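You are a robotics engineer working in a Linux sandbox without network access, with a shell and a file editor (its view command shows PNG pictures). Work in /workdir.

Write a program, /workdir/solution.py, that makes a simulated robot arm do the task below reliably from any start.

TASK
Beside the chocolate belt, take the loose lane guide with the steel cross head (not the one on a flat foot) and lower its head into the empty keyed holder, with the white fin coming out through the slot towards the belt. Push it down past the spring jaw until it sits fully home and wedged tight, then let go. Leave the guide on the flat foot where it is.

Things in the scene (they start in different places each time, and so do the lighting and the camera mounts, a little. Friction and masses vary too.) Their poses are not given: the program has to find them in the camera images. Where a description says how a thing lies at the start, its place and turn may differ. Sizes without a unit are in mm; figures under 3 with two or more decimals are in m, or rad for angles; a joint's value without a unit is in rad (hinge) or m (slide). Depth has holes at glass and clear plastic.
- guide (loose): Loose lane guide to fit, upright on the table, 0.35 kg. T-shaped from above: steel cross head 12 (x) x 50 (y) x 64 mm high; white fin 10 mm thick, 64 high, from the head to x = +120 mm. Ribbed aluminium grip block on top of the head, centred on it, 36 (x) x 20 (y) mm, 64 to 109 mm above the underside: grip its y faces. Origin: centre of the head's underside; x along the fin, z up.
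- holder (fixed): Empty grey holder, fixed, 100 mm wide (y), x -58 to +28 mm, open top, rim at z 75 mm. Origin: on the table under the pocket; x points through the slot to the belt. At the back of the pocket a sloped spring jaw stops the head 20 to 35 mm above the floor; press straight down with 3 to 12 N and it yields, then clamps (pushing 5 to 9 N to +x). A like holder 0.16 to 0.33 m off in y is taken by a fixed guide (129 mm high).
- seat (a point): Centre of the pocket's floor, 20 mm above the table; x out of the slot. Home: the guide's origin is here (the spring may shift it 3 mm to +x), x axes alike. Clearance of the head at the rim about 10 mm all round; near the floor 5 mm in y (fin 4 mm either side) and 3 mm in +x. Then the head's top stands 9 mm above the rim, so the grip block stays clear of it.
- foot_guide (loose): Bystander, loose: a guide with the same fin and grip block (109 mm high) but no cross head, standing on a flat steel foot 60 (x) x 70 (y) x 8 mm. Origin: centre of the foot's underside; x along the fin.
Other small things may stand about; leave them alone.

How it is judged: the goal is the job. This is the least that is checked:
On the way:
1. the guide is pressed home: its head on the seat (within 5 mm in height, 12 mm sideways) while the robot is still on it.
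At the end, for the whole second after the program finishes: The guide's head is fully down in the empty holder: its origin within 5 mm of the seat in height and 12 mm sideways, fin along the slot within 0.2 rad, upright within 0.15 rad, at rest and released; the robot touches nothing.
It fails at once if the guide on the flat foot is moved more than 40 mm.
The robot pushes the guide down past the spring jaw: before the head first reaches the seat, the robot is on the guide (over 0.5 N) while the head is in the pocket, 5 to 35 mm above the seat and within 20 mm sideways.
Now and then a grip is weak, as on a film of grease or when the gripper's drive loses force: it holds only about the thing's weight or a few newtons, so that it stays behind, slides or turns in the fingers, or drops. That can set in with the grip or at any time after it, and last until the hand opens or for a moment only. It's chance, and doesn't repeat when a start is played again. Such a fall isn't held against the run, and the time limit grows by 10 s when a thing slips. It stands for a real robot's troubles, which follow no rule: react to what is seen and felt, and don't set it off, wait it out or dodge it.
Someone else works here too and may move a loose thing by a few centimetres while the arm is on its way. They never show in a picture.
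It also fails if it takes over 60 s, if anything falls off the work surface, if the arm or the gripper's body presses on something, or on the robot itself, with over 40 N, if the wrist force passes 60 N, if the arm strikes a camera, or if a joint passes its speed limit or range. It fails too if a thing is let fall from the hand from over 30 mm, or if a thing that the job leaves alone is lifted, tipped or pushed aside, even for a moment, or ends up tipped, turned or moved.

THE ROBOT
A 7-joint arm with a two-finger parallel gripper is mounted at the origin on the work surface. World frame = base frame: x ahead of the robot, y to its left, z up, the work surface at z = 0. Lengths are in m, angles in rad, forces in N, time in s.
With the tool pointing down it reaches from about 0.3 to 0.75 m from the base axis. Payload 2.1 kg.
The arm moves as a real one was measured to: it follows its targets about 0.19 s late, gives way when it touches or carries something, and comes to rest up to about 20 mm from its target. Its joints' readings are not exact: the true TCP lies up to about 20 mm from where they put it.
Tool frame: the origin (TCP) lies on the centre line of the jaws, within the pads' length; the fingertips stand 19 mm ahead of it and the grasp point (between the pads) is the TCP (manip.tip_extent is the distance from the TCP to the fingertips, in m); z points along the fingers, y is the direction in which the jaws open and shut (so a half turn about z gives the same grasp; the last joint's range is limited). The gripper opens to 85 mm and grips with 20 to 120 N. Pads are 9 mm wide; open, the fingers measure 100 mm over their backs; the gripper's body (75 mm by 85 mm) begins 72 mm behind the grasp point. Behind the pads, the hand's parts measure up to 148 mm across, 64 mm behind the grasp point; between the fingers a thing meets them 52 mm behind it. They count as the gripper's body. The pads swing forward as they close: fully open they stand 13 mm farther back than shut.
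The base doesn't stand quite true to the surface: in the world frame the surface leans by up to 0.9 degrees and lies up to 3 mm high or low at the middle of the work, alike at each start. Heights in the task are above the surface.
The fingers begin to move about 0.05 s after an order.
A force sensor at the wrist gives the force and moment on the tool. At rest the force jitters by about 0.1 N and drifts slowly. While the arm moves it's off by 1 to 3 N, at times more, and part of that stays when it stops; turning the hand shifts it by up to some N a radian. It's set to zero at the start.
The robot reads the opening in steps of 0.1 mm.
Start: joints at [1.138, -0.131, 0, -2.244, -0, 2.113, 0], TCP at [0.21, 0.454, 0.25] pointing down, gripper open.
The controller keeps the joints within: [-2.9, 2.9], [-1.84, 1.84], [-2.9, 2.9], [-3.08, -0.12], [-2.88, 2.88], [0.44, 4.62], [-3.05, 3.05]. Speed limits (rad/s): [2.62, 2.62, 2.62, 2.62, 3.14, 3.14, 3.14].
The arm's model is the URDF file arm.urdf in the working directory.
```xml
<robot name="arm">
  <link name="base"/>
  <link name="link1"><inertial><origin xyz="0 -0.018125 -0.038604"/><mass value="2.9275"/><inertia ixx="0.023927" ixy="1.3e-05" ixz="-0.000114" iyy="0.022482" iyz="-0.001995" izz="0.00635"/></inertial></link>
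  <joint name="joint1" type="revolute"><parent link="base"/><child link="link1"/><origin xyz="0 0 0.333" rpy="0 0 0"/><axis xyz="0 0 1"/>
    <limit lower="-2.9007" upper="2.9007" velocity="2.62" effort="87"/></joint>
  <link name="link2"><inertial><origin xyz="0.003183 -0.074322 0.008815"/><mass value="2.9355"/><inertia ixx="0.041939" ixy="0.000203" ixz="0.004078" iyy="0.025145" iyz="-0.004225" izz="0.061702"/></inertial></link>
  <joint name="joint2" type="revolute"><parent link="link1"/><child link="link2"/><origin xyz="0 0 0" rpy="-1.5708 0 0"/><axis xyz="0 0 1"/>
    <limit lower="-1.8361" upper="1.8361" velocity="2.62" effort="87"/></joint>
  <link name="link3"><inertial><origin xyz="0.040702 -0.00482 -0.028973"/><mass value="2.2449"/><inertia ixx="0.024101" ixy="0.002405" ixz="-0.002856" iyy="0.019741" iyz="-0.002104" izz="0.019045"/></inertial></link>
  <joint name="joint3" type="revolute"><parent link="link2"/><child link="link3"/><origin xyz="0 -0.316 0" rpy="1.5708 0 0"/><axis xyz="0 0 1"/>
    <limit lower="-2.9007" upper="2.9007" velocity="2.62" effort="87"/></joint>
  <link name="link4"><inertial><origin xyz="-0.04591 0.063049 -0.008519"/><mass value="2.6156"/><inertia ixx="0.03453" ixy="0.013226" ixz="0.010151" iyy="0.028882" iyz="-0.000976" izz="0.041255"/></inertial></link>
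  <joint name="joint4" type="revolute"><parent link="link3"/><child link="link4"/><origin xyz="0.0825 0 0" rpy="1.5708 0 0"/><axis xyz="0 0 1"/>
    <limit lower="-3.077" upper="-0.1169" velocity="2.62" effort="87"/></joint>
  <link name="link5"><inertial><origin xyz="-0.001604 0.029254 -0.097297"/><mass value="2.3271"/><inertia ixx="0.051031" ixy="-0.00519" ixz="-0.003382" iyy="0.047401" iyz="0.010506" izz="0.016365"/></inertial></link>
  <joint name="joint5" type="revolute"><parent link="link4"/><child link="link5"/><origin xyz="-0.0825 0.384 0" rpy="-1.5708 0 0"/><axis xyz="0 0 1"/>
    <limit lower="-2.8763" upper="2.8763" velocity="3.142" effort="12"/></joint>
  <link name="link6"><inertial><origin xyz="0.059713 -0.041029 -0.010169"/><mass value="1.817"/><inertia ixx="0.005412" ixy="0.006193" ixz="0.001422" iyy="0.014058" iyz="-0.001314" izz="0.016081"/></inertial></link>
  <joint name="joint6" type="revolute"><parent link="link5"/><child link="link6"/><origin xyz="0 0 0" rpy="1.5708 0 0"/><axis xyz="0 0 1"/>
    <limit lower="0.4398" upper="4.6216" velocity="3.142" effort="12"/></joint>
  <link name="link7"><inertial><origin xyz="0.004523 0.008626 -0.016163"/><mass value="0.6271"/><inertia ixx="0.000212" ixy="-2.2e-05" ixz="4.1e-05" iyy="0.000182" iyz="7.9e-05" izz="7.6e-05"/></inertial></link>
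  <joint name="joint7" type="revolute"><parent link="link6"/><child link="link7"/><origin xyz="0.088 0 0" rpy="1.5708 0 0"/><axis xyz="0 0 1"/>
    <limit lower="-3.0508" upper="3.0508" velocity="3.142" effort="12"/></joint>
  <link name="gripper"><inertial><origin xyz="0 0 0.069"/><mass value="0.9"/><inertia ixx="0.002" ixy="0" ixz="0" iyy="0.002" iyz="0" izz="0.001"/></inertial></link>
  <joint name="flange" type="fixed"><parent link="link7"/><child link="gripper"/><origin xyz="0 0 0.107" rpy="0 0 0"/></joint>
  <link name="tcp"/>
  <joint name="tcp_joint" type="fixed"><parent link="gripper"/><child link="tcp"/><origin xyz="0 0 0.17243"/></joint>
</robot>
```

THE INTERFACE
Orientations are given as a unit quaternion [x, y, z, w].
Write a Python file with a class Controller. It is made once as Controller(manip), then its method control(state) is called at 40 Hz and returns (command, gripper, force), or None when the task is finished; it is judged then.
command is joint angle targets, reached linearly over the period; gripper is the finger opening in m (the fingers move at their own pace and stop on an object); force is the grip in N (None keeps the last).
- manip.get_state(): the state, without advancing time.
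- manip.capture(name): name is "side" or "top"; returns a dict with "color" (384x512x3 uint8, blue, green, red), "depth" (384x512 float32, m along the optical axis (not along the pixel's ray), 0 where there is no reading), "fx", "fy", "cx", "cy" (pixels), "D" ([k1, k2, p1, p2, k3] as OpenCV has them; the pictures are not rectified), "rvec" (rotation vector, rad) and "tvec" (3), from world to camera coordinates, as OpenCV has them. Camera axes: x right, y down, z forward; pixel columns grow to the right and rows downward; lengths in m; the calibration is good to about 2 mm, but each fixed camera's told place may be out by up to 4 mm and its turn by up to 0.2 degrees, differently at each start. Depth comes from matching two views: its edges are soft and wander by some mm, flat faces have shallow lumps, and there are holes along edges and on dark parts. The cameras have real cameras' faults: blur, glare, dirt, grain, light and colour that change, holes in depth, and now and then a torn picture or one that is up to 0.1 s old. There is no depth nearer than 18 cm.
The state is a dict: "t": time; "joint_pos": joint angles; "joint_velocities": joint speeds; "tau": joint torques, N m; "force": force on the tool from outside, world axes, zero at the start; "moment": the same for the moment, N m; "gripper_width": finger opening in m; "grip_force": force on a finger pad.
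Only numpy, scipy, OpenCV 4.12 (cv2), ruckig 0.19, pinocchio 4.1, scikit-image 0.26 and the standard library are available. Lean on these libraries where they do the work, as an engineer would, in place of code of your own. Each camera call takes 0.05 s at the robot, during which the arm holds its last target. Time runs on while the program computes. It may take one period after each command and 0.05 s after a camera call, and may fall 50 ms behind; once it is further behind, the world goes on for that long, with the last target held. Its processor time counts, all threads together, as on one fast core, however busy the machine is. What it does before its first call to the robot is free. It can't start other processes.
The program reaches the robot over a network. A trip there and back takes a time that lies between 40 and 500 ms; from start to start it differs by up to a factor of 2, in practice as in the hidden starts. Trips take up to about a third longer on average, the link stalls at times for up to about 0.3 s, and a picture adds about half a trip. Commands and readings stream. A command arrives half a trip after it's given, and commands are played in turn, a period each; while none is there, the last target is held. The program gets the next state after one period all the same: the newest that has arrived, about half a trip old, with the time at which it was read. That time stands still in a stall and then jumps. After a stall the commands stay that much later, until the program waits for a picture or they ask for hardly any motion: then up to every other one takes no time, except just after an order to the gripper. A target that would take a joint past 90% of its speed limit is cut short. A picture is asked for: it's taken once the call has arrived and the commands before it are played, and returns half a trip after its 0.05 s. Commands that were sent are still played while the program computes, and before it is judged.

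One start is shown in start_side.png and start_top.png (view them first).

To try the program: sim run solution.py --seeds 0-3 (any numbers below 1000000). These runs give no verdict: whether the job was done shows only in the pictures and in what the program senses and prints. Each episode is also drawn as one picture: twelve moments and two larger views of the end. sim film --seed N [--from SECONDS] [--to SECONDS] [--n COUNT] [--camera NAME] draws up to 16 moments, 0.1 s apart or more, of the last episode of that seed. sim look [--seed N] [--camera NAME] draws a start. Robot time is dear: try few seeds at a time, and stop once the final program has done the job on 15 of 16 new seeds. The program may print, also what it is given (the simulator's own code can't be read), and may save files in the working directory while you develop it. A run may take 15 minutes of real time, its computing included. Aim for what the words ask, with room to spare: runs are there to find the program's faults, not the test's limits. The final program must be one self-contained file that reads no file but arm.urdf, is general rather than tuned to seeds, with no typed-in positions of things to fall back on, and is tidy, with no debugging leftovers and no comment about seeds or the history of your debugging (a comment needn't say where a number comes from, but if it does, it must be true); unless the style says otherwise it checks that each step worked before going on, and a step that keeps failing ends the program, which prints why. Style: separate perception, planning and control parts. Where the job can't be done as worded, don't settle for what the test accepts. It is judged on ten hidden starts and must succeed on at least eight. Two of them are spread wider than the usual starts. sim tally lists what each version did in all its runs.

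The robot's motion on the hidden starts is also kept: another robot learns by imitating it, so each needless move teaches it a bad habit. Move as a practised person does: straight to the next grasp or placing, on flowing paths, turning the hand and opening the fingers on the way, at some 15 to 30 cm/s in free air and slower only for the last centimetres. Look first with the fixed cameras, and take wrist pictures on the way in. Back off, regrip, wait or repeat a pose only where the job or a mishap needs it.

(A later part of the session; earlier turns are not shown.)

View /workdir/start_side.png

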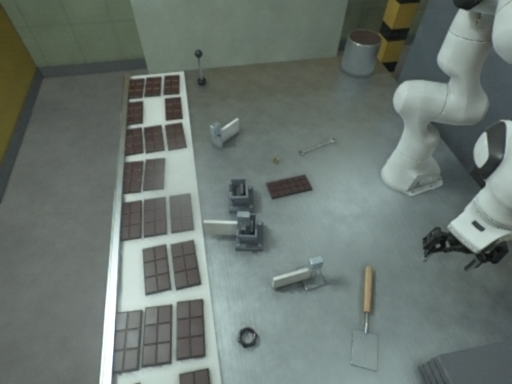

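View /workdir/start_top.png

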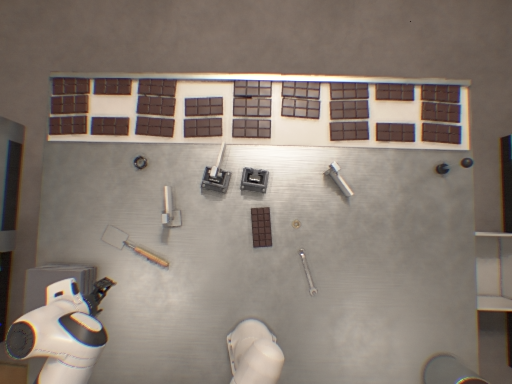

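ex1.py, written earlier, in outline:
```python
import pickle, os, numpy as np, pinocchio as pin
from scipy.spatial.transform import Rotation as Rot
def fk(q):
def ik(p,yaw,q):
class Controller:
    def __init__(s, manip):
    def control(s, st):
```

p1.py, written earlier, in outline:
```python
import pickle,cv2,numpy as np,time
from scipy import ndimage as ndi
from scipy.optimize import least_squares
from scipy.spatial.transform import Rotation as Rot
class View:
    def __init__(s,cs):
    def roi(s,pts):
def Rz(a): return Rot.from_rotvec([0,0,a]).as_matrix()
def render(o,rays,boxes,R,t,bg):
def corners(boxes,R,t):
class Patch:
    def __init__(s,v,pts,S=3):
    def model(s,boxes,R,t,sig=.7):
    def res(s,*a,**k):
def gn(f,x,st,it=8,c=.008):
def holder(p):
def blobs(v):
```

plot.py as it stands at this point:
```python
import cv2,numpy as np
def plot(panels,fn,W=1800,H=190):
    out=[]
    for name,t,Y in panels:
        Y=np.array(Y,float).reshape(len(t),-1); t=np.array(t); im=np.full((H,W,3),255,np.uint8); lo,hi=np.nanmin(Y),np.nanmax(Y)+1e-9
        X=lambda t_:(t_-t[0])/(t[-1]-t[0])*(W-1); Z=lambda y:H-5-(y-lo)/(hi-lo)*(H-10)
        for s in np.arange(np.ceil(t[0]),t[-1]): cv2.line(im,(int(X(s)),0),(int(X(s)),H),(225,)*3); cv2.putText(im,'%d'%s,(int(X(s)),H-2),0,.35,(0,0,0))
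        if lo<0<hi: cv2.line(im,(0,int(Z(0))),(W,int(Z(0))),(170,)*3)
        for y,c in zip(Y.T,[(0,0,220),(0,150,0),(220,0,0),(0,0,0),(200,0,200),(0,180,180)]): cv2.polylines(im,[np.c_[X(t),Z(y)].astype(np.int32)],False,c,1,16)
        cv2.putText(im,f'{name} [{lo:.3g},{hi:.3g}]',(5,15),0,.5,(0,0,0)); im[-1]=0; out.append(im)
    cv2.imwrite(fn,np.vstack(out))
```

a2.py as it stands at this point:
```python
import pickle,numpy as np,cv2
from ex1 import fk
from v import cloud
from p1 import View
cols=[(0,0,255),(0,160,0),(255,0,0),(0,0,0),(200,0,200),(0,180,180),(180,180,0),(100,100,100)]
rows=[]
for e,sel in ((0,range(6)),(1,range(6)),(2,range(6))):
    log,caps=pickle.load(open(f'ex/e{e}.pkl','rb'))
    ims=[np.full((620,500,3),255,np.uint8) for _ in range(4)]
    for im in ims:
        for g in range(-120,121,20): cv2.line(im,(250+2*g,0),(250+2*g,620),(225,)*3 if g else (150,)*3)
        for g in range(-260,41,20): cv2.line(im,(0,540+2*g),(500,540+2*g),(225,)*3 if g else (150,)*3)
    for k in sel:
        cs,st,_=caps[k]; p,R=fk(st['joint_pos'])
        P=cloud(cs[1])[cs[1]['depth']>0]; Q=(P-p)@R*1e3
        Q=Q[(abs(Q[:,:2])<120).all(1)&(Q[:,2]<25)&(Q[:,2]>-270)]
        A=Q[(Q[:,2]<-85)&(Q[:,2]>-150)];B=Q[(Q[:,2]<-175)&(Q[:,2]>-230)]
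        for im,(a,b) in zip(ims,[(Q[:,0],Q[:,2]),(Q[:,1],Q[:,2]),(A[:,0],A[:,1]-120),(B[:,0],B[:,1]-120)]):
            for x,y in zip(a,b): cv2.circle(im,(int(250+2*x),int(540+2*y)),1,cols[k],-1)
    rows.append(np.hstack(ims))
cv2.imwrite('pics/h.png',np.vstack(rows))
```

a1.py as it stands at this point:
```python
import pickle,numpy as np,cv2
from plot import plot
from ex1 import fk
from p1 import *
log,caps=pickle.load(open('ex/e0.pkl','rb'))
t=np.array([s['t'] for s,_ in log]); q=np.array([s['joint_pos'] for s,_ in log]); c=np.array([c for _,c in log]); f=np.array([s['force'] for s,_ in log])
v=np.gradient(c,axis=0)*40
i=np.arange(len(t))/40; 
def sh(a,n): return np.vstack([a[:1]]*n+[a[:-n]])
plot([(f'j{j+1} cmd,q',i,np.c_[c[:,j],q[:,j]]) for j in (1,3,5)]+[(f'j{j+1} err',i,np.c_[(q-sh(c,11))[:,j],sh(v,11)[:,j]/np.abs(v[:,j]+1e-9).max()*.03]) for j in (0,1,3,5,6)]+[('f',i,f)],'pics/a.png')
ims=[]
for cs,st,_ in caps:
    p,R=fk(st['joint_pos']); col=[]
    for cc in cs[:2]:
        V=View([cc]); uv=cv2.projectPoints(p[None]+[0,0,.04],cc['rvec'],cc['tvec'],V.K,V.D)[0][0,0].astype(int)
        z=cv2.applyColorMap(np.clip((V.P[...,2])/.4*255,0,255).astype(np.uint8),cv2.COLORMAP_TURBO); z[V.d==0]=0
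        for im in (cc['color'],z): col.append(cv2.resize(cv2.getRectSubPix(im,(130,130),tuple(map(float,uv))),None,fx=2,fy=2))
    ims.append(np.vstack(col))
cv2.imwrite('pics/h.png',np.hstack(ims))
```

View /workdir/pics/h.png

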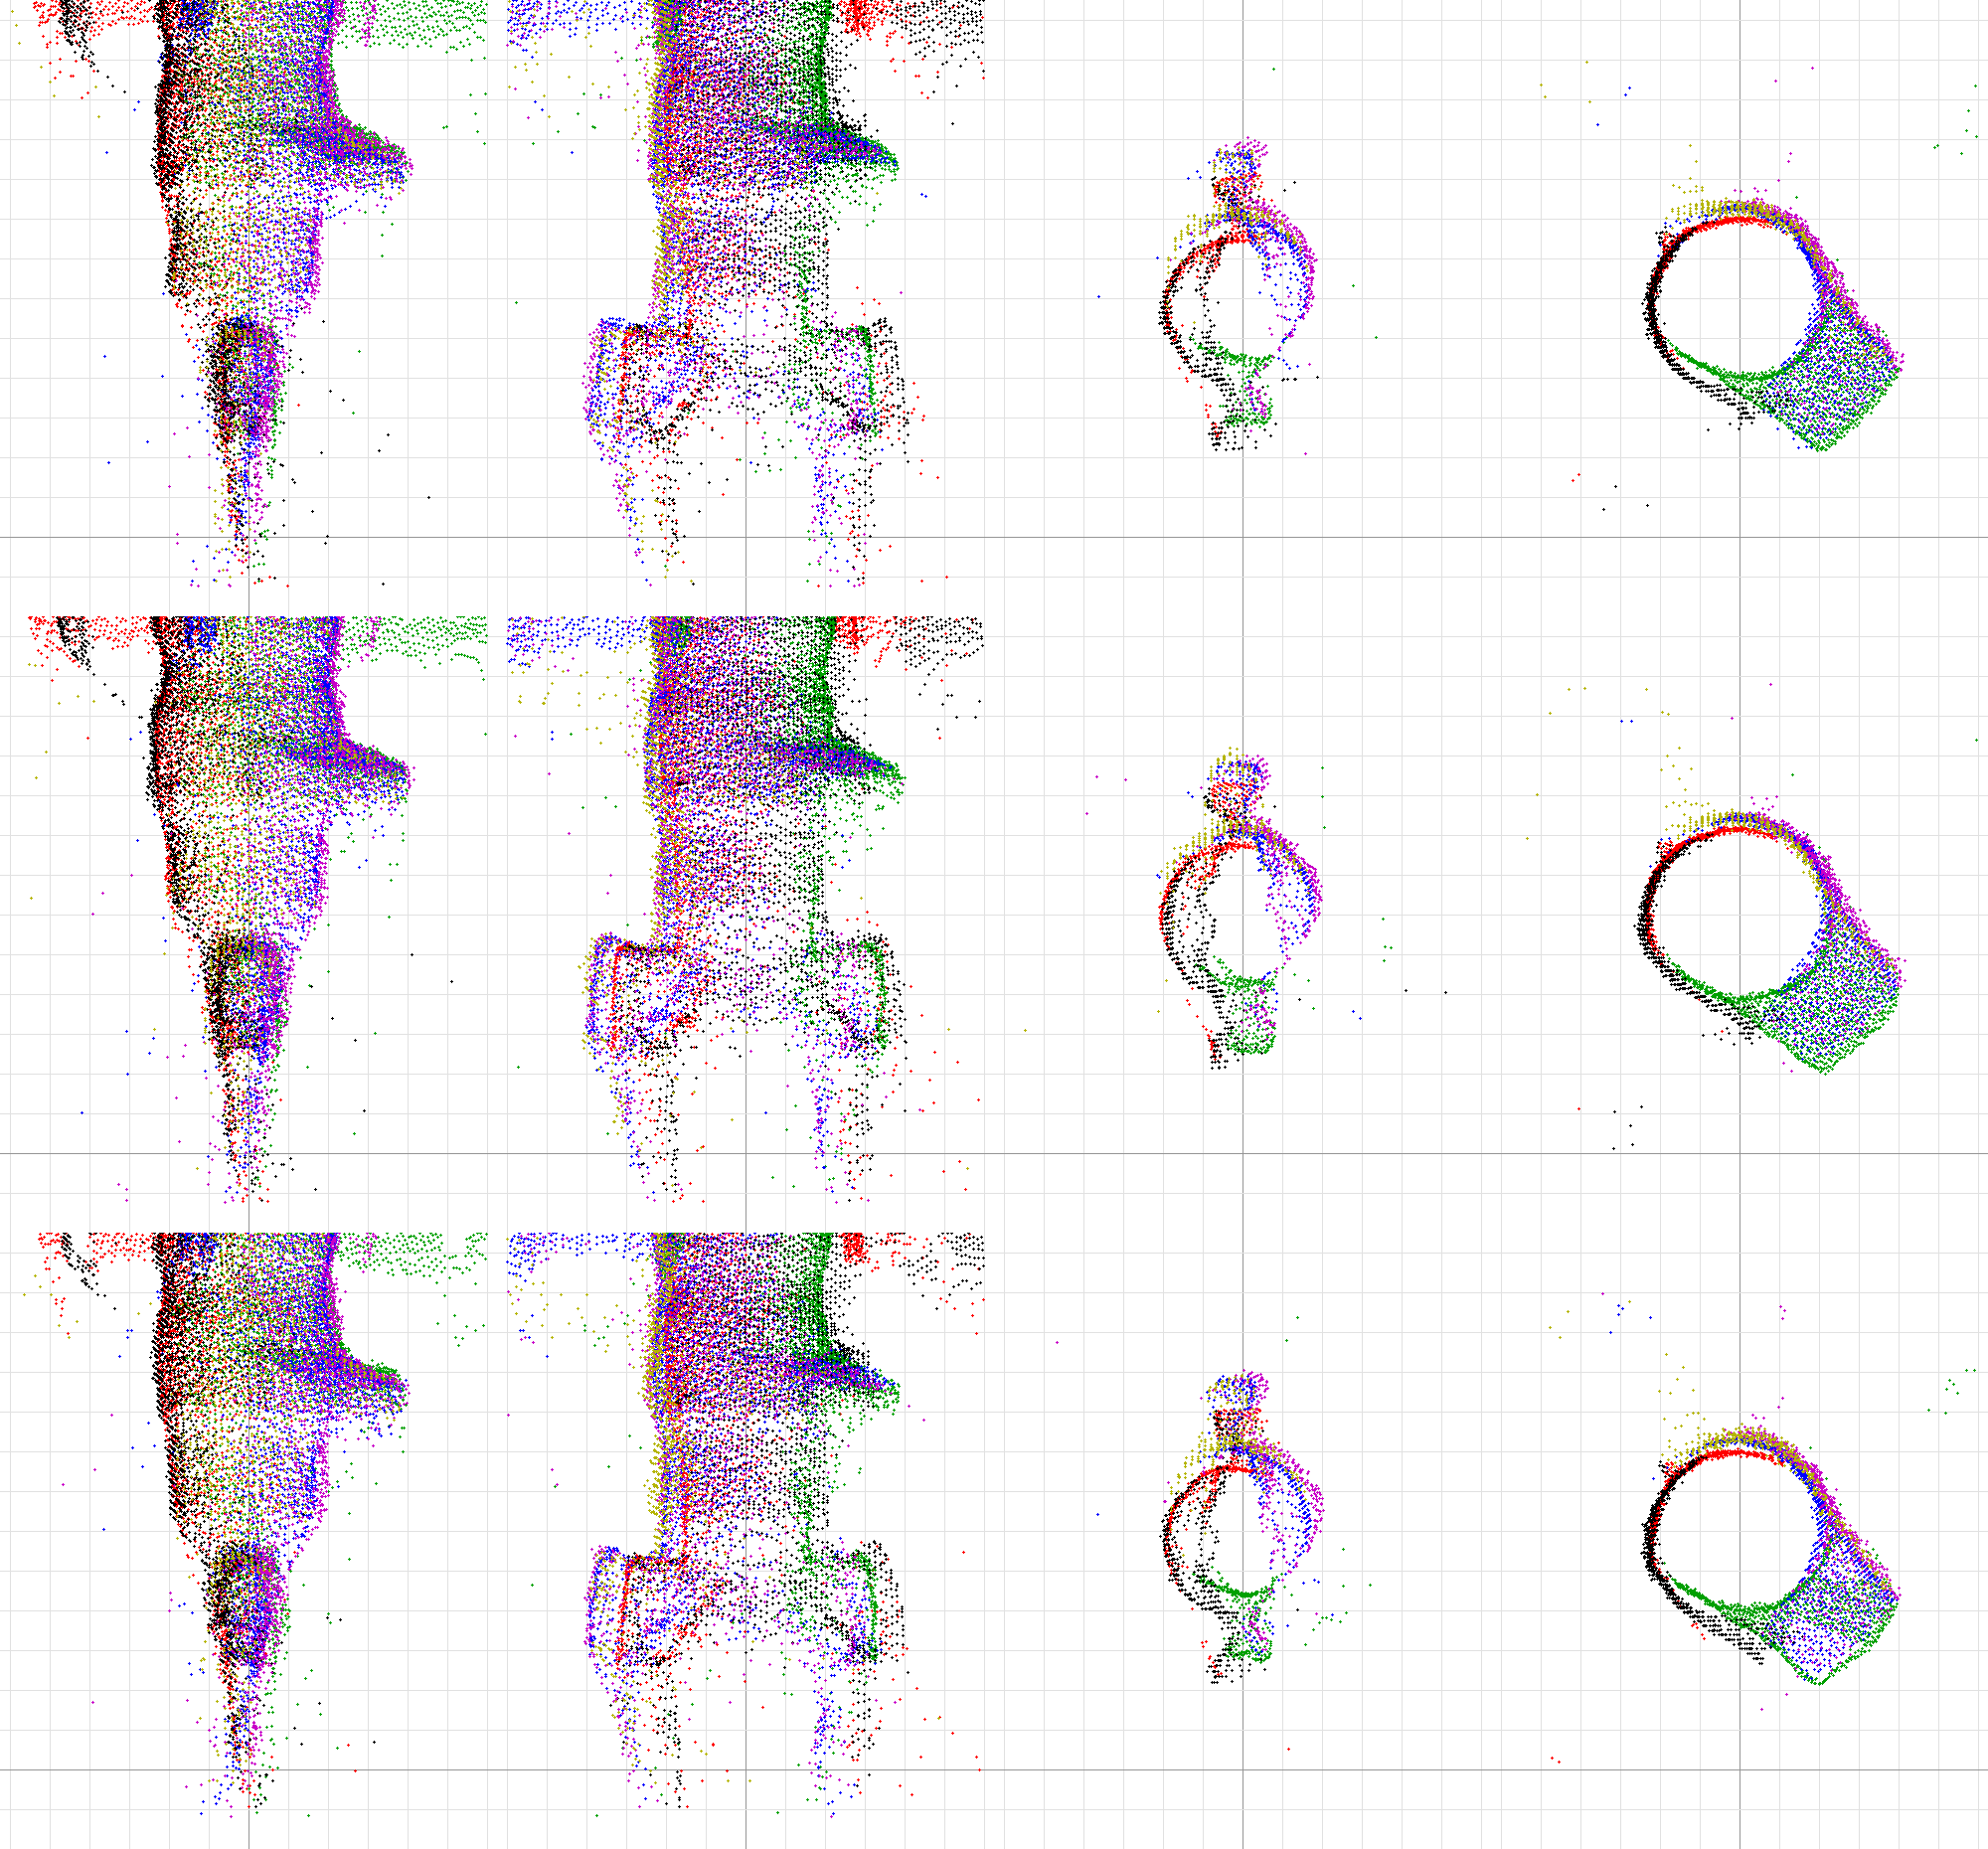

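```bash
cd /workdir; cat > a3.py <<'E'
import pickle,numpy as np,cv2
from ex1 import fk
from p1 import View,Rz
from scipy.optimize import least_squares
np.set_printoptions(precision=1,suppress=True,linewidth=200)
def box(Q,b):
    b=np.array(b,float); d=np.maximum(b[0::2]-Q,Q-b[1::2]); return np.linalg.norm(np.maximum(d,0),axis=1)+np.minimum(d.max(1),0)
def cyl(Q,r,z0,z1):
    d=np.c_[np.hypot(Q[:,0],Q[:,1])-r,np.maximum(z0-Q[:,2],Q[:,2]-z1)]; return np.linalg.norm(np.maximum(d,0),axis=1)+np.minimum(d.max(1),0)
def sdf(Q,h,w):
    r1,r2,z2,pu,pv,pz,bx,by,kx,ky,kz0,kz1,kyc,kz0c,kz1c,fx=h
    A=np.abs(Q)*[1,1,0]+Q*[0,0,1]
    if w<40: ky,kz0,kz1=kyc,kz0c,kz1c
    return np.min([cyl(Q,r1,-300,-172.4),cyl(Q,r2,-180,z2),box(Q@Rz(np.pi/4),[0,pu,-pv,pv,pz,-172.4]),box(Q,[-bx,bx,-by,by,-130,-72]),
      box(A,[-kx,kx,-1,ky,kz0,kz1]),box(A,[-fx,fx,w/2,w/2+7.5,-55,6 if w>40 else 18])],0)
S=[]
for e in range(3):
    log,caps=pickle.load(open(f'ex/e{e}.pkl','rb'))
    for cs,st,_ in caps:
      for c in cs[1:]:
        p,R=fk(st['joint_pos']); V=View([c])
        L=V.R.T@cv2.Rodrigues(c['rvec'])[0]; p=L@(p-[.5,0,0])+[.5,0,0]; R=L@R
        Q=(V.P[V.d>0]-p)@R*1e3
        Q=Q[(abs(Q[:,:2])<100).all(1)&(Q[:,2]<15)&(Q[:,2]>-235)]
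        S.append([Q,R,st['gripper_width']*1e3,np.zeros(3)])
h=np.array([43,37.5,-120,84,27,-202,17,37,13,72,-106,-52,55,-95,-45,5.])
for it in range(8):
    for s in S:
        r=least_squares(lambda t:sdf(s[0]-t@s[1],h,s[2]),s[3],loss='cauchy',f_scale=3); s[3]=r.x
    h=least_squares(lambda h:np.concatenate([sdf(s[0]-s[3]@s[1],h,s[2]) for s in S[::2]]),h,loss='cauchy',f_scale=3,max_nfev=6).x
    print(h)
print(np.array([s[3] for s in S]).reshape(3,8,6).transpose(1,0,2).reshape(8,18))
print([(len(s[0]),round(np.mean(abs(sdf(s[0]-s[3]@s[1],h,s[2]))<4),2)) for s in S[:16:2]])
ims=[np.full((620,500,3),255,np.uint8) for _ in range(4)]
for im in ims:
    for g in range(-120,121,20): cv2.line(im,(250+2*g,0),(250+2*g,620),(225,)*3 if g else (150,)*3)
    for g in range(-260,41,20): cv2.line(im,(0,540+2*g),(500,540+2*g),(225,)*3 if g else (150,)*3)
for Q,R,w,t in S:
    Q=Q-t@R; d=sdf(Q,h,w)
    for k in (0,1):
        for q,e in zip(Q,d): ims[k+2*(w<40)][int(540+2*q[2]),int(250+2*q[k])]=(0,0,255) if e>3 else (255,0,0) if e<-3 else (0,0,0)
cv2.imwrite('pics/h.png',np.hstack(ims))
E
sed -i 's/ims\[k+2\*(w<40)\]/ims[k+2*int(w<40)]/' a3.py; time python3 a3.py
```

View /workdir/pics/h.png

```text
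[  43.4   36.8 -116.2   82.6   33.2 -202.3   14.9   33.9    8.9   70.7 -106.2  -53.6   62.6  -94.   -38.7   18.5]
[  43.4   36.7 -115.5   82.2   33.6 -202.6   14.7   33.5    8.5   71.2 -106.3  -53.    62.9  -93.7   44.8  360.8]
[  43.3   36.7 -114.4   82.    33.6 -202.9   14.6   33.3    7.9   71.6 -106.6  -52.    62.3  -93.3   44.8  360.8]
[  43.3   36.7 -114.4   81.9   33.6 -203.    14.6   33.3    7.9   71.8 -106.7  -51.5   63.3  -94.8   44.8  360.8]
[  43.3   36.6 -114.3   81.9   33.6 -203.1   14.6   33.2    7.8   71.8 -106.8  -51.2   63.2  -96.6   44.8  360.8]
[  43.3   36.6 -114.2   81.9   33.5 -203.1   14.6   33.1    7.8   71.8 -106.8  -50.7   63.2  -98.4   44.8  360.8]
[  43.2   36.6 -113.8   81.8   33.5 -203.3   14.6   33.     7.6   71.9 -107.   -46.3   63.5  -92.5   44.8  360.8]
[  43.2   36.5 -113.8   81.8   33.5 -203.5   14.5   33.7    6.7   72.5 -107.3  -16.3   64.2  -92.    44.8  360.8]
[[-4.2  0.9 -3.8 -4.3  0.4 -3.9 -1.6  3.9 -2.7 -2.1  3.9 -2.5 -4.4 -0.4 -3.3 -5.2  0.1 -3.4]
 [-3.9  1.5 -1.8 -4.   1.  -1.4 -2.1  3.9 -1.1 -1.6  3.9 -0.7 -4.8  0.5 -1.  -5.1  0.1 -1.5]
 [-4.3  1.7 -1.5 -4.4  1.7 -2.4 -2.4  4.9 -1.7 -2.2  4.3 -2.2 -4.6  0.3 -2.  -4.8  0.4 -1.1]
 [-4.1  4.4  0.3 -3.8  5.   0.5 -1.6  6.3  3.9 -1.8  6.3  0.2 -4.4  2.8  3.8 -4.9  2.6  2.6]
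 [-3.6  5.5 -1.  -3.3  5.6 -1.4 -1.5  7.4 -0.4 -0.7  7.3 -0.6 -3.5  3.7 -2.  -2.9  3.4 -1.9]
 [-1.6  7.2 -2.8 -1.5  7.2 -2.1 -1.6  8.9  0.3 -1.   8.5  1.3 -1.2  4.6 -0.9 -2.2  4.6 -1.2]
 [-1.3  8.   2.1 -1.7  8.4  0.2 -0.7  8.7  3.2 -0.   8.8 -0.  -0.4  4.7  4.  -1.2  5.   3.3]
 [-1.5  9.2 -0.4 -0.4  8.3 -3.  -2.  10.4  0.4 -0.2  8.6  1.2  0.5  5.6  2.4  0.1  5.9  2.6]]
[(1539, np.float64(0.89)), (1816, np.float64(0.83)), (2171, np.float64(0.86)), (1870, np.float64(0.86)), (1657, np.float64(0.82)), (1057, np.float64(0.84)), (1057, np.float64(0.78)), (874, np.float64(0.82))]

real	0m19.878s
user	0m38.578s
sys	0m0.168s
```

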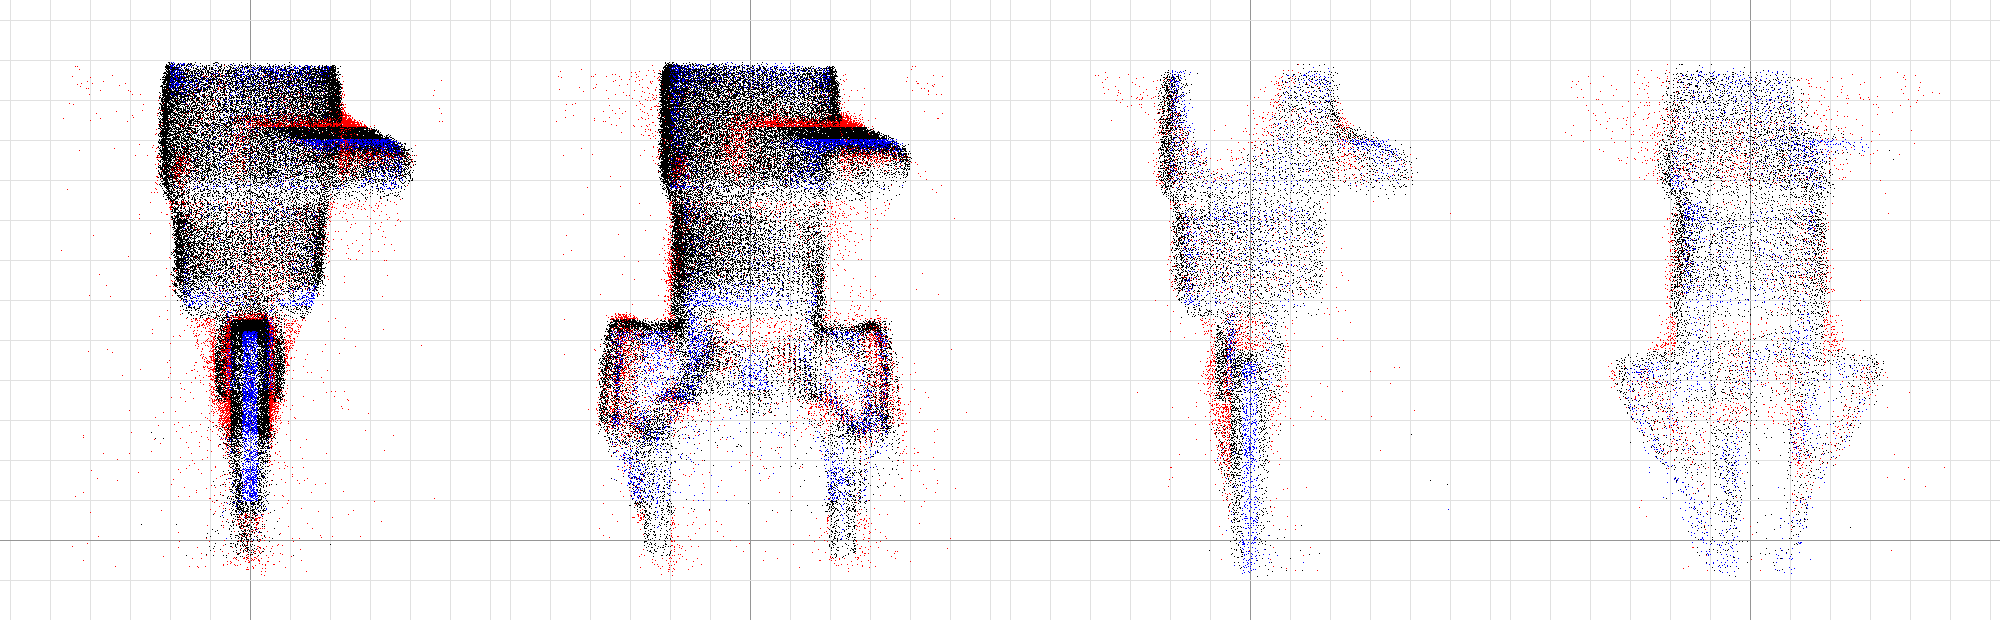

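```bash
cd /workdir; cat > a4.py <<'E'
import pickle,numpy as np,pinocchio as pin
from ex1 import *
from plot import plot
np.set_printoptions(precision=2,suppress=True,linewidth=200)
log,caps=pickle.load(open('ex/e0.pkl','rb'))
A=[];b=[]
for cs,st,qt in caps:
    q=st['joint_pos']; g=pin.computeGeneralizedGravity(M,D,q).copy()
    J=pin.computeFrameJacobian(M,D,q,M.getFrameId('gripper'),pin.LOCAL_WORLD_ALIGNED); e=qt-q
    K=np.diag([40,30,50,25,35,25,10])+J.T@np.diag([750]*3+[15]*3)@J
    print('tau-g',st['tau']-g,'Ke',K@e, 'x',J@e*1e3)
q=np.array([s['joint_pos'] for s,_ in log]); c=np.array([c for _,c in log]); i=np.arange(len(q))/40
T=np.array([s['tau']-pin.computeGeneralizedGravity(M,D,s['joint_pos']) for s,_ in log]); v=np.array([s['joint_velocities'] for s,_ in log])
plot([(f'j{j+1}',i,np.c_[T[:,j],v[:,j]*3]) for j in range(7)],'pics/a.png')
E
python3 a4.py
```

```text
tau-g [ 0.31 -0.83  0.79  1.84  0.24 -0.61  0.43] Ke [ 0.43 -2.42  0.88  3.    0.25 -0.25  0.51] x [  1.71   3.26   5.5   -2.45   9.24 -19.56]
tau-g [-0.04 -2.44  0.64 -0.02 -0.11  0.94 -0.42] Ke [-0.3  -4.12  0.36  0.39 -0.13  0.99 -0.36] x [ -5.11  -4.07   6.38  17.17 -23.28  14.18]
tau-g [ 0.13 -0.68  0.61  1.67  0.22 -0.21  0.43] Ke [ 0.06 -1.91  0.6   2.8   0.22  0.15  0.52] x [  2.88   2.39   4.87   0.57   2.01 -19.85]
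tau-g [-0.16 -0.72  0.45  1.76  0.26 -0.58  0.44] Ke [-0.53 -2.03  0.1   3.02  0.2  -0.23  0.51] x [  3.68   0.39   5.34   1.05   9.72 -20.47]
tau-g [ 0.01 -0.7   0.75  0.01 -0.1   0.88 -0.47] Ke [-0.68 -1.19  0.04  0.24 -0.13  0.95 -0.36] x [ -1.11  -1.02   1.38  -1.18 -20.51  13.77]
tau-g [ 0.41 -2.18  0.89 -0.31  0.17  0.78  0.46] Ke [ 0.41 -3.27  0.94  0.09  0.23  0.83  0.52] x [ -4.3    4.38   4.9  -10.91 -22.64 -19.06]
tau-g [-0.45 -0.85  0.32  1.57  0.18  0.2   0.45] Ke [-1.11 -1.8  -0.34  2.88  0.18  0.64  0.51] x [  3.17  -3.07   4.35  -3.15  -7.28 -21.07]
tau-g [-0.24 -0.69  0.57  1.56 -0.09 -0.65 -0.43] Ke [-1.09 -1.71 -0.26  2.85 -0.15 -0.3  -0.36] x [ 1.77 -3.85  4.87  7.78  8.24 13.18]
```

```bash
cd /workdir; cat > a5.py <<'E'
import pickle,numpy as np,pinocchio as pin
from ex1 import *
from scipy.optimize import least_squares
np.set_printoptions(precision=2,suppress=True,linewidth=200)
S=[]
for k in range(3):
  log,caps=pickle.load(open(f'ex/e{k}.pkl','rb'))
  for cs,st,qt in caps:
    q=st['joint_pos']; g=pin.computeGeneralizedGravity(M,D,q).copy()
    tau=np.mean([s['tau'] for s,c in log if np.abs(s['joint_pos']-q).max()<3e-4]+[st['tau']],0)
    S.append((q,qt-q,tau-g,pin.computeFrameJacobian(M,D,q,M.getFrameId('gripper'),pin.LOCAL_WORLD_ALIGNED).copy()))
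def res(p):
    r=[]
    for q,e,t,J in S:
        J=J.copy(); J[:3]+=np.cross(J[3:].T,[0,0,-p[9]]).T
        r.append((np.diag(p[:7])+J.T@np.diag([p[7]]*3+[p[8]]*3)@J)@e-t+p[10:17]+J[2]*p[17])
    return np.concatenate(r)
r=least_squares(res,[40,30,50,25,35,25,10,750,15,0]+[0]*8); print(r.x,np.std(r.fun.reshape(-1,7),0))
print(np.array([s[2] for s in S]))
E
python3 a5.py
```

View /workdir/pics/a.png

```text
[  31.55   30.75  191.27   26.1  -222.45   26.72   11.42  337.07   10.6     0.02    0.26   -0.75   -0.72    0.58    0.01    0.1    -0.09   -1.29] [0.08 0.08 0.06 0.07 0.03 0.02 0.05]
[[ 0.38 -0.88  0.86  1.75  0.2  -0.59  0.3 ]
 [-0.09 -2.46  0.58 -0.03 -0.1   0.98 -0.4 ]
 [ 0.12 -0.65  0.65  1.64  0.22 -0.2   0.43]
 [-0.13 -0.7   0.47  1.73  0.16 -0.59  0.32]
 [-0.09 -0.74  0.6  -0.06 -0.09  0.88 -0.4 ]
 [ 0.4  -2.17  0.9  -0.3   0.19  0.8   0.46]
 [-0.43 -0.87  0.3   1.59  0.14  0.27  0.32]
 [-0.23 -0.68  0.57  1.53 -0.1  -0.64 -0.44]
 [ 0.4  -0.89  0.85  1.74  0.18 -0.59  0.28]
 [-0.14 -2.46  0.54 -0.03 -0.11  0.99 -0.37]
 [ 0.11 -0.66  0.63  1.63  0.21 -0.19  0.45]
 [-0.14 -0.7   0.48  1.72  0.16 -0.59  0.3 ]
 [-0.04 -0.73  0.64 -0.04 -0.11  0.88 -0.43]
 [ 0.37 -2.17  0.89 -0.29  0.19  0.81  0.45]
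 [-0.43 -0.88  0.31  1.59  0.15  0.27  0.33]
 [-0.22 -0.72  0.57  1.57 -0.13 -0.66 -0.45]
 [ 0.33 -0.83  0.8   1.76  0.18 -0.6   0.31]
 [-0.12 -2.46  0.54 -0.03 -0.09  0.99 -0.39]
 [ 0.12 -0.66  0.64  1.63  0.22 -0.19  0.43]
 [-0.13 -0.71  0.47  1.72  0.17 -0.59  0.33]
 [-0.08 -0.73  0.6  -0.05 -0.11  0.88 -0.4 ]
 [ 0.39 -2.16  0.9  -0.29  0.2   0.82  0.45]
 [-0.45 -0.87  0.3   1.6   0.15  0.27  0.33]
 [-0.23 -0.72  0.58  1.55 -0.13 -0.66 -0.44]]
```

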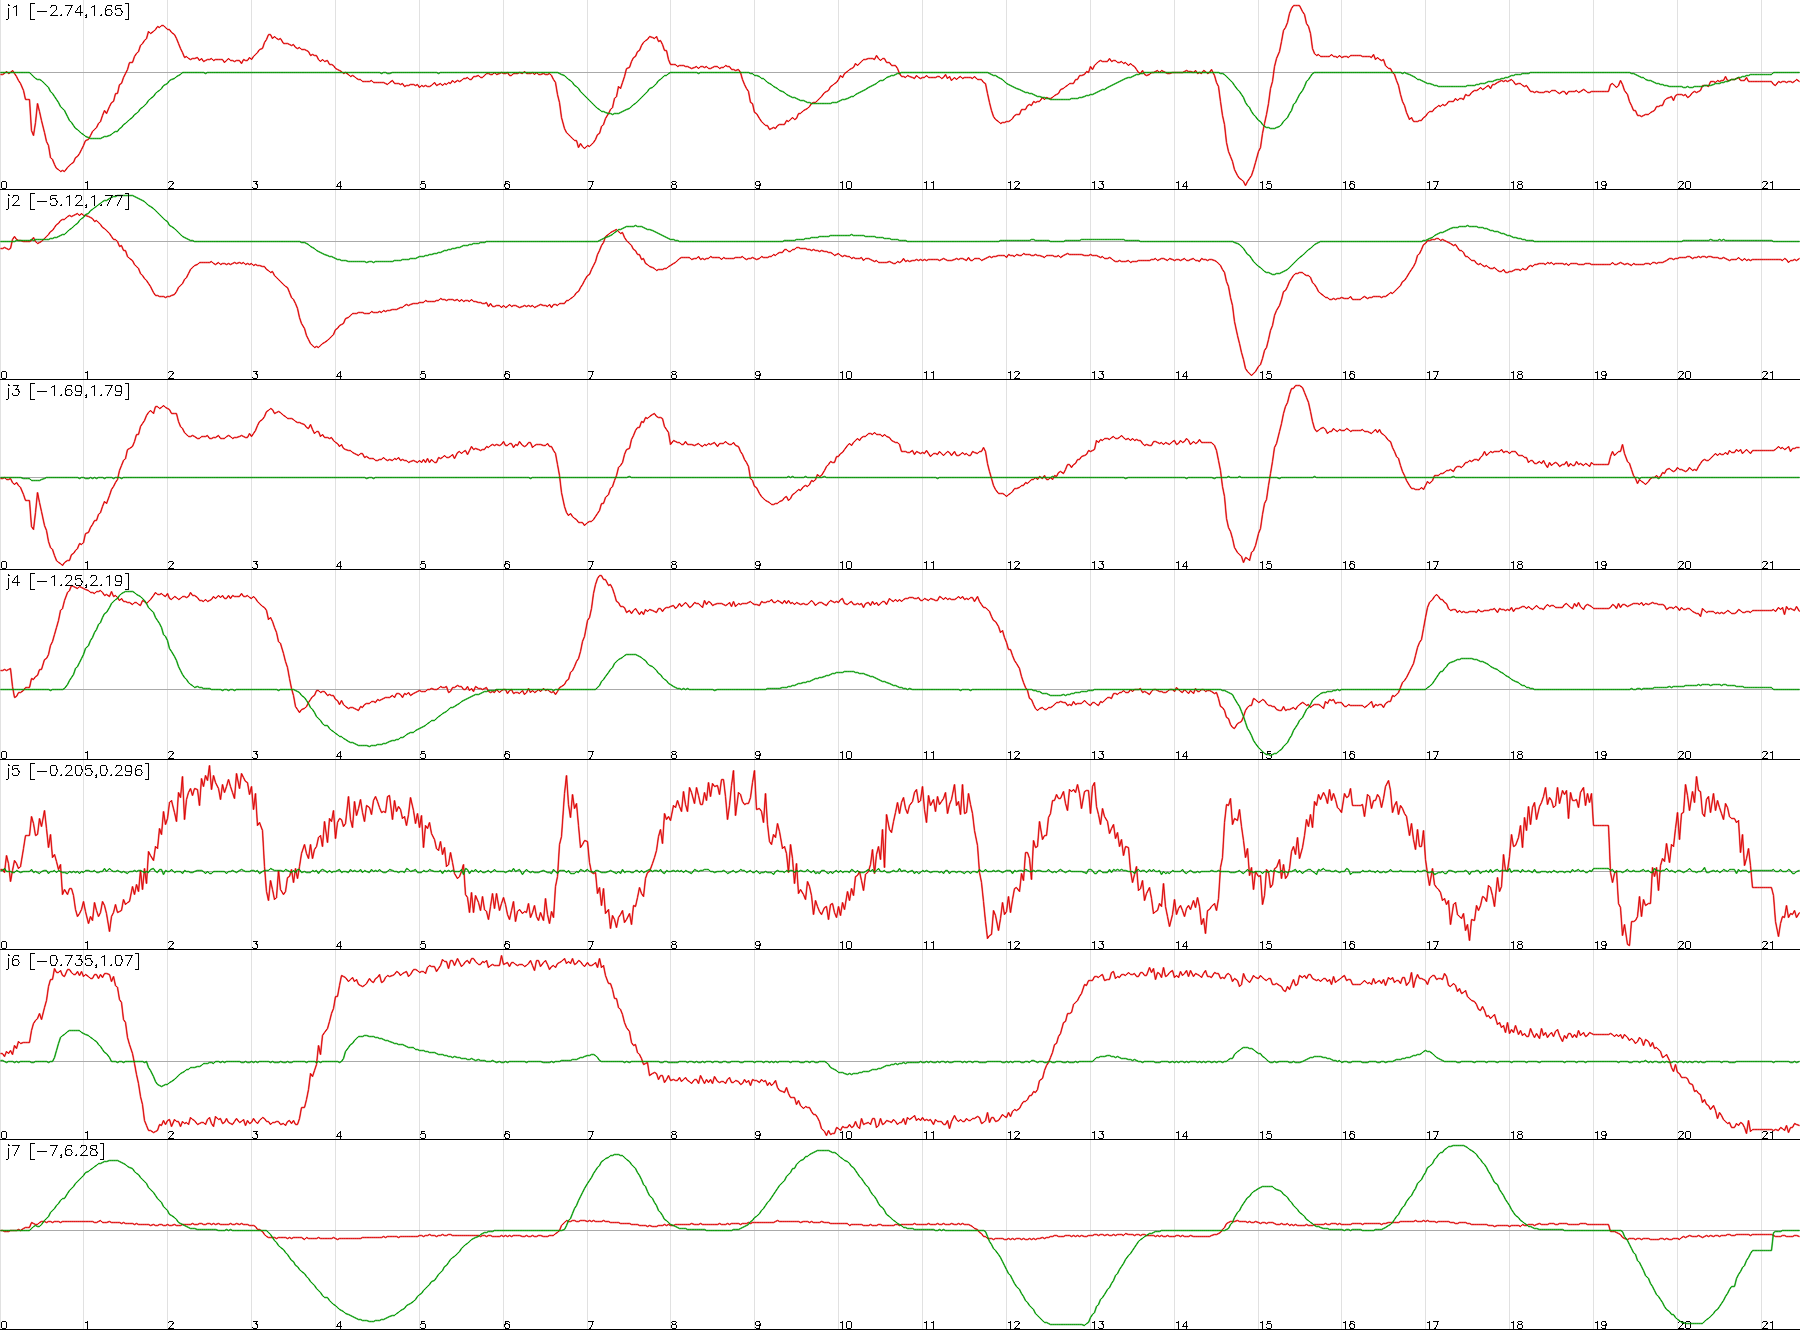

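```bash
cd /workdir; cat >> a5.py <<'E'
print()
for kx,kr in ((400,15),(400,10)):
  r=least_squares(lambda p:res(np.r_[40,30,50,25,35,25,10,kx,kr,0,p]),[0]*8); print(r.x,np.std(r.fun.reshape(-1,7),0))
  for q,e,t,J in S[:8]:
    K=np.diag([40,30,50,25,35,25,10])+J.T@np.diag([kx]*3+[kr]*3)@J
    print(K@e,J[2],1/(J@np.linalg.inv(K)@J.T)[2,2])
E
python3 a5.py | tail -19
```

```text

[ 0.36  0.2   0.34 -0.14 -0.01 -0.07 -0.11  0.  ] [0.11 0.11 0.1  0.05 0.03 0.01 0.07]
[ 0.02 -1.14  0.52  1.85  0.22 -0.54  0.51] [ 0.   -0.67 -0.    0.46 -0.    0.09  0.  ] 480.216749143257
[-0.21 -2.85  0.46  0.05 -0.13  1.05 -0.36] [ 0.   -0.54 -0.    0.44 -0.    0.08  0.  ] 514.0291514919558
[-0.19 -0.95  0.35  1.71  0.21 -0.14  0.52] [ 0.   -0.58 -0.    0.45 -0.    0.09 -0.  ] 501.6659132999778
[-0.55 -0.93  0.08  1.84  0.2  -0.53  0.51] [ 0.   -0.61 -0.    0.45 -0.    0.09  0.  ] 493.9720261556036
[-0.43 -0.89  0.28  0.12 -0.11  0.95 -0.36] [-0.   -0.6  -0.    0.44 -0.    0.09 -0.  ] 497.4186165194222
[ 0.02 -2.31  0.54 -0.09  0.2   0.9   0.52] [-0.   -0.53 -0.    0.44 -0.    0.09  0.  ] 518.9215303120391
[-0.91 -0.95 -0.15  1.78  0.2   0.35  0.51] [-0.   -0.57 -0.    0.44 -0.    0.09 -0.  ] 505.40743203463404
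[-0.69 -0.75  0.13  1.73 -0.13 -0.59 -0.36] [-0.   -0.58 -0.    0.45 -0.    0.09 -0.  ] 501.65914982649286
[ 0.32 -0.74  0.3   0.58  0.02  0.1  -0.08 -1.55] [0.11 0.11 0.1  0.08 0.03 0.07 0.06]
[ 0.12 -1.19  0.6   1.89  0.16 -0.5   0.42] [ 0.   -0.67 -0.    0.46 -0.    0.09  0.  ] 472.27566567923714
[-0.28 -2.71  0.39 -0.09 -0.09  0.9  -0.29] [ 0.   -0.54 -0.    0.44 -0.    0.08  0.  ] 502.61328554150316
[-0.09 -0.96  0.44  1.72  0.14 -0.13  0.42] [ 0.   -0.58 -0.    0.45 -0.    0.09 -0.  ] 491.3929374016942
[-0.45 -0.98  0.18  1.89  0.13 -0.48  0.41] [ 0.   -0.61 -0.    0.45 -0.    0.09  0.  ] 484.37049263921085
[-0.5  -0.79  0.21  0.02 -0.08  0.84 -0.29] [-0.   -0.6  -0.    0.44 -0.    0.09 -0.  ] 488.0761764894513
[ 0.11 -2.18  0.64 -0.21  0.14  0.77  0.42] [-0.   -0.53 -0.    0.44 -0.    0.09  0.  ] 506.9192673129322
[-0.81 -0.91 -0.05  1.74  0.13  0.31  0.4 ] [-0.   -0.57 -0.    0.44 -0.    0.09 -0.  ] 495.040130695247
[-0.76 -0.8   0.07  1.79 -0.1  -0.53 -0.3 ] [-0.   -0.58 -0.    0.45 -0.    0.09 -0.  ] 491.4065656224511
```

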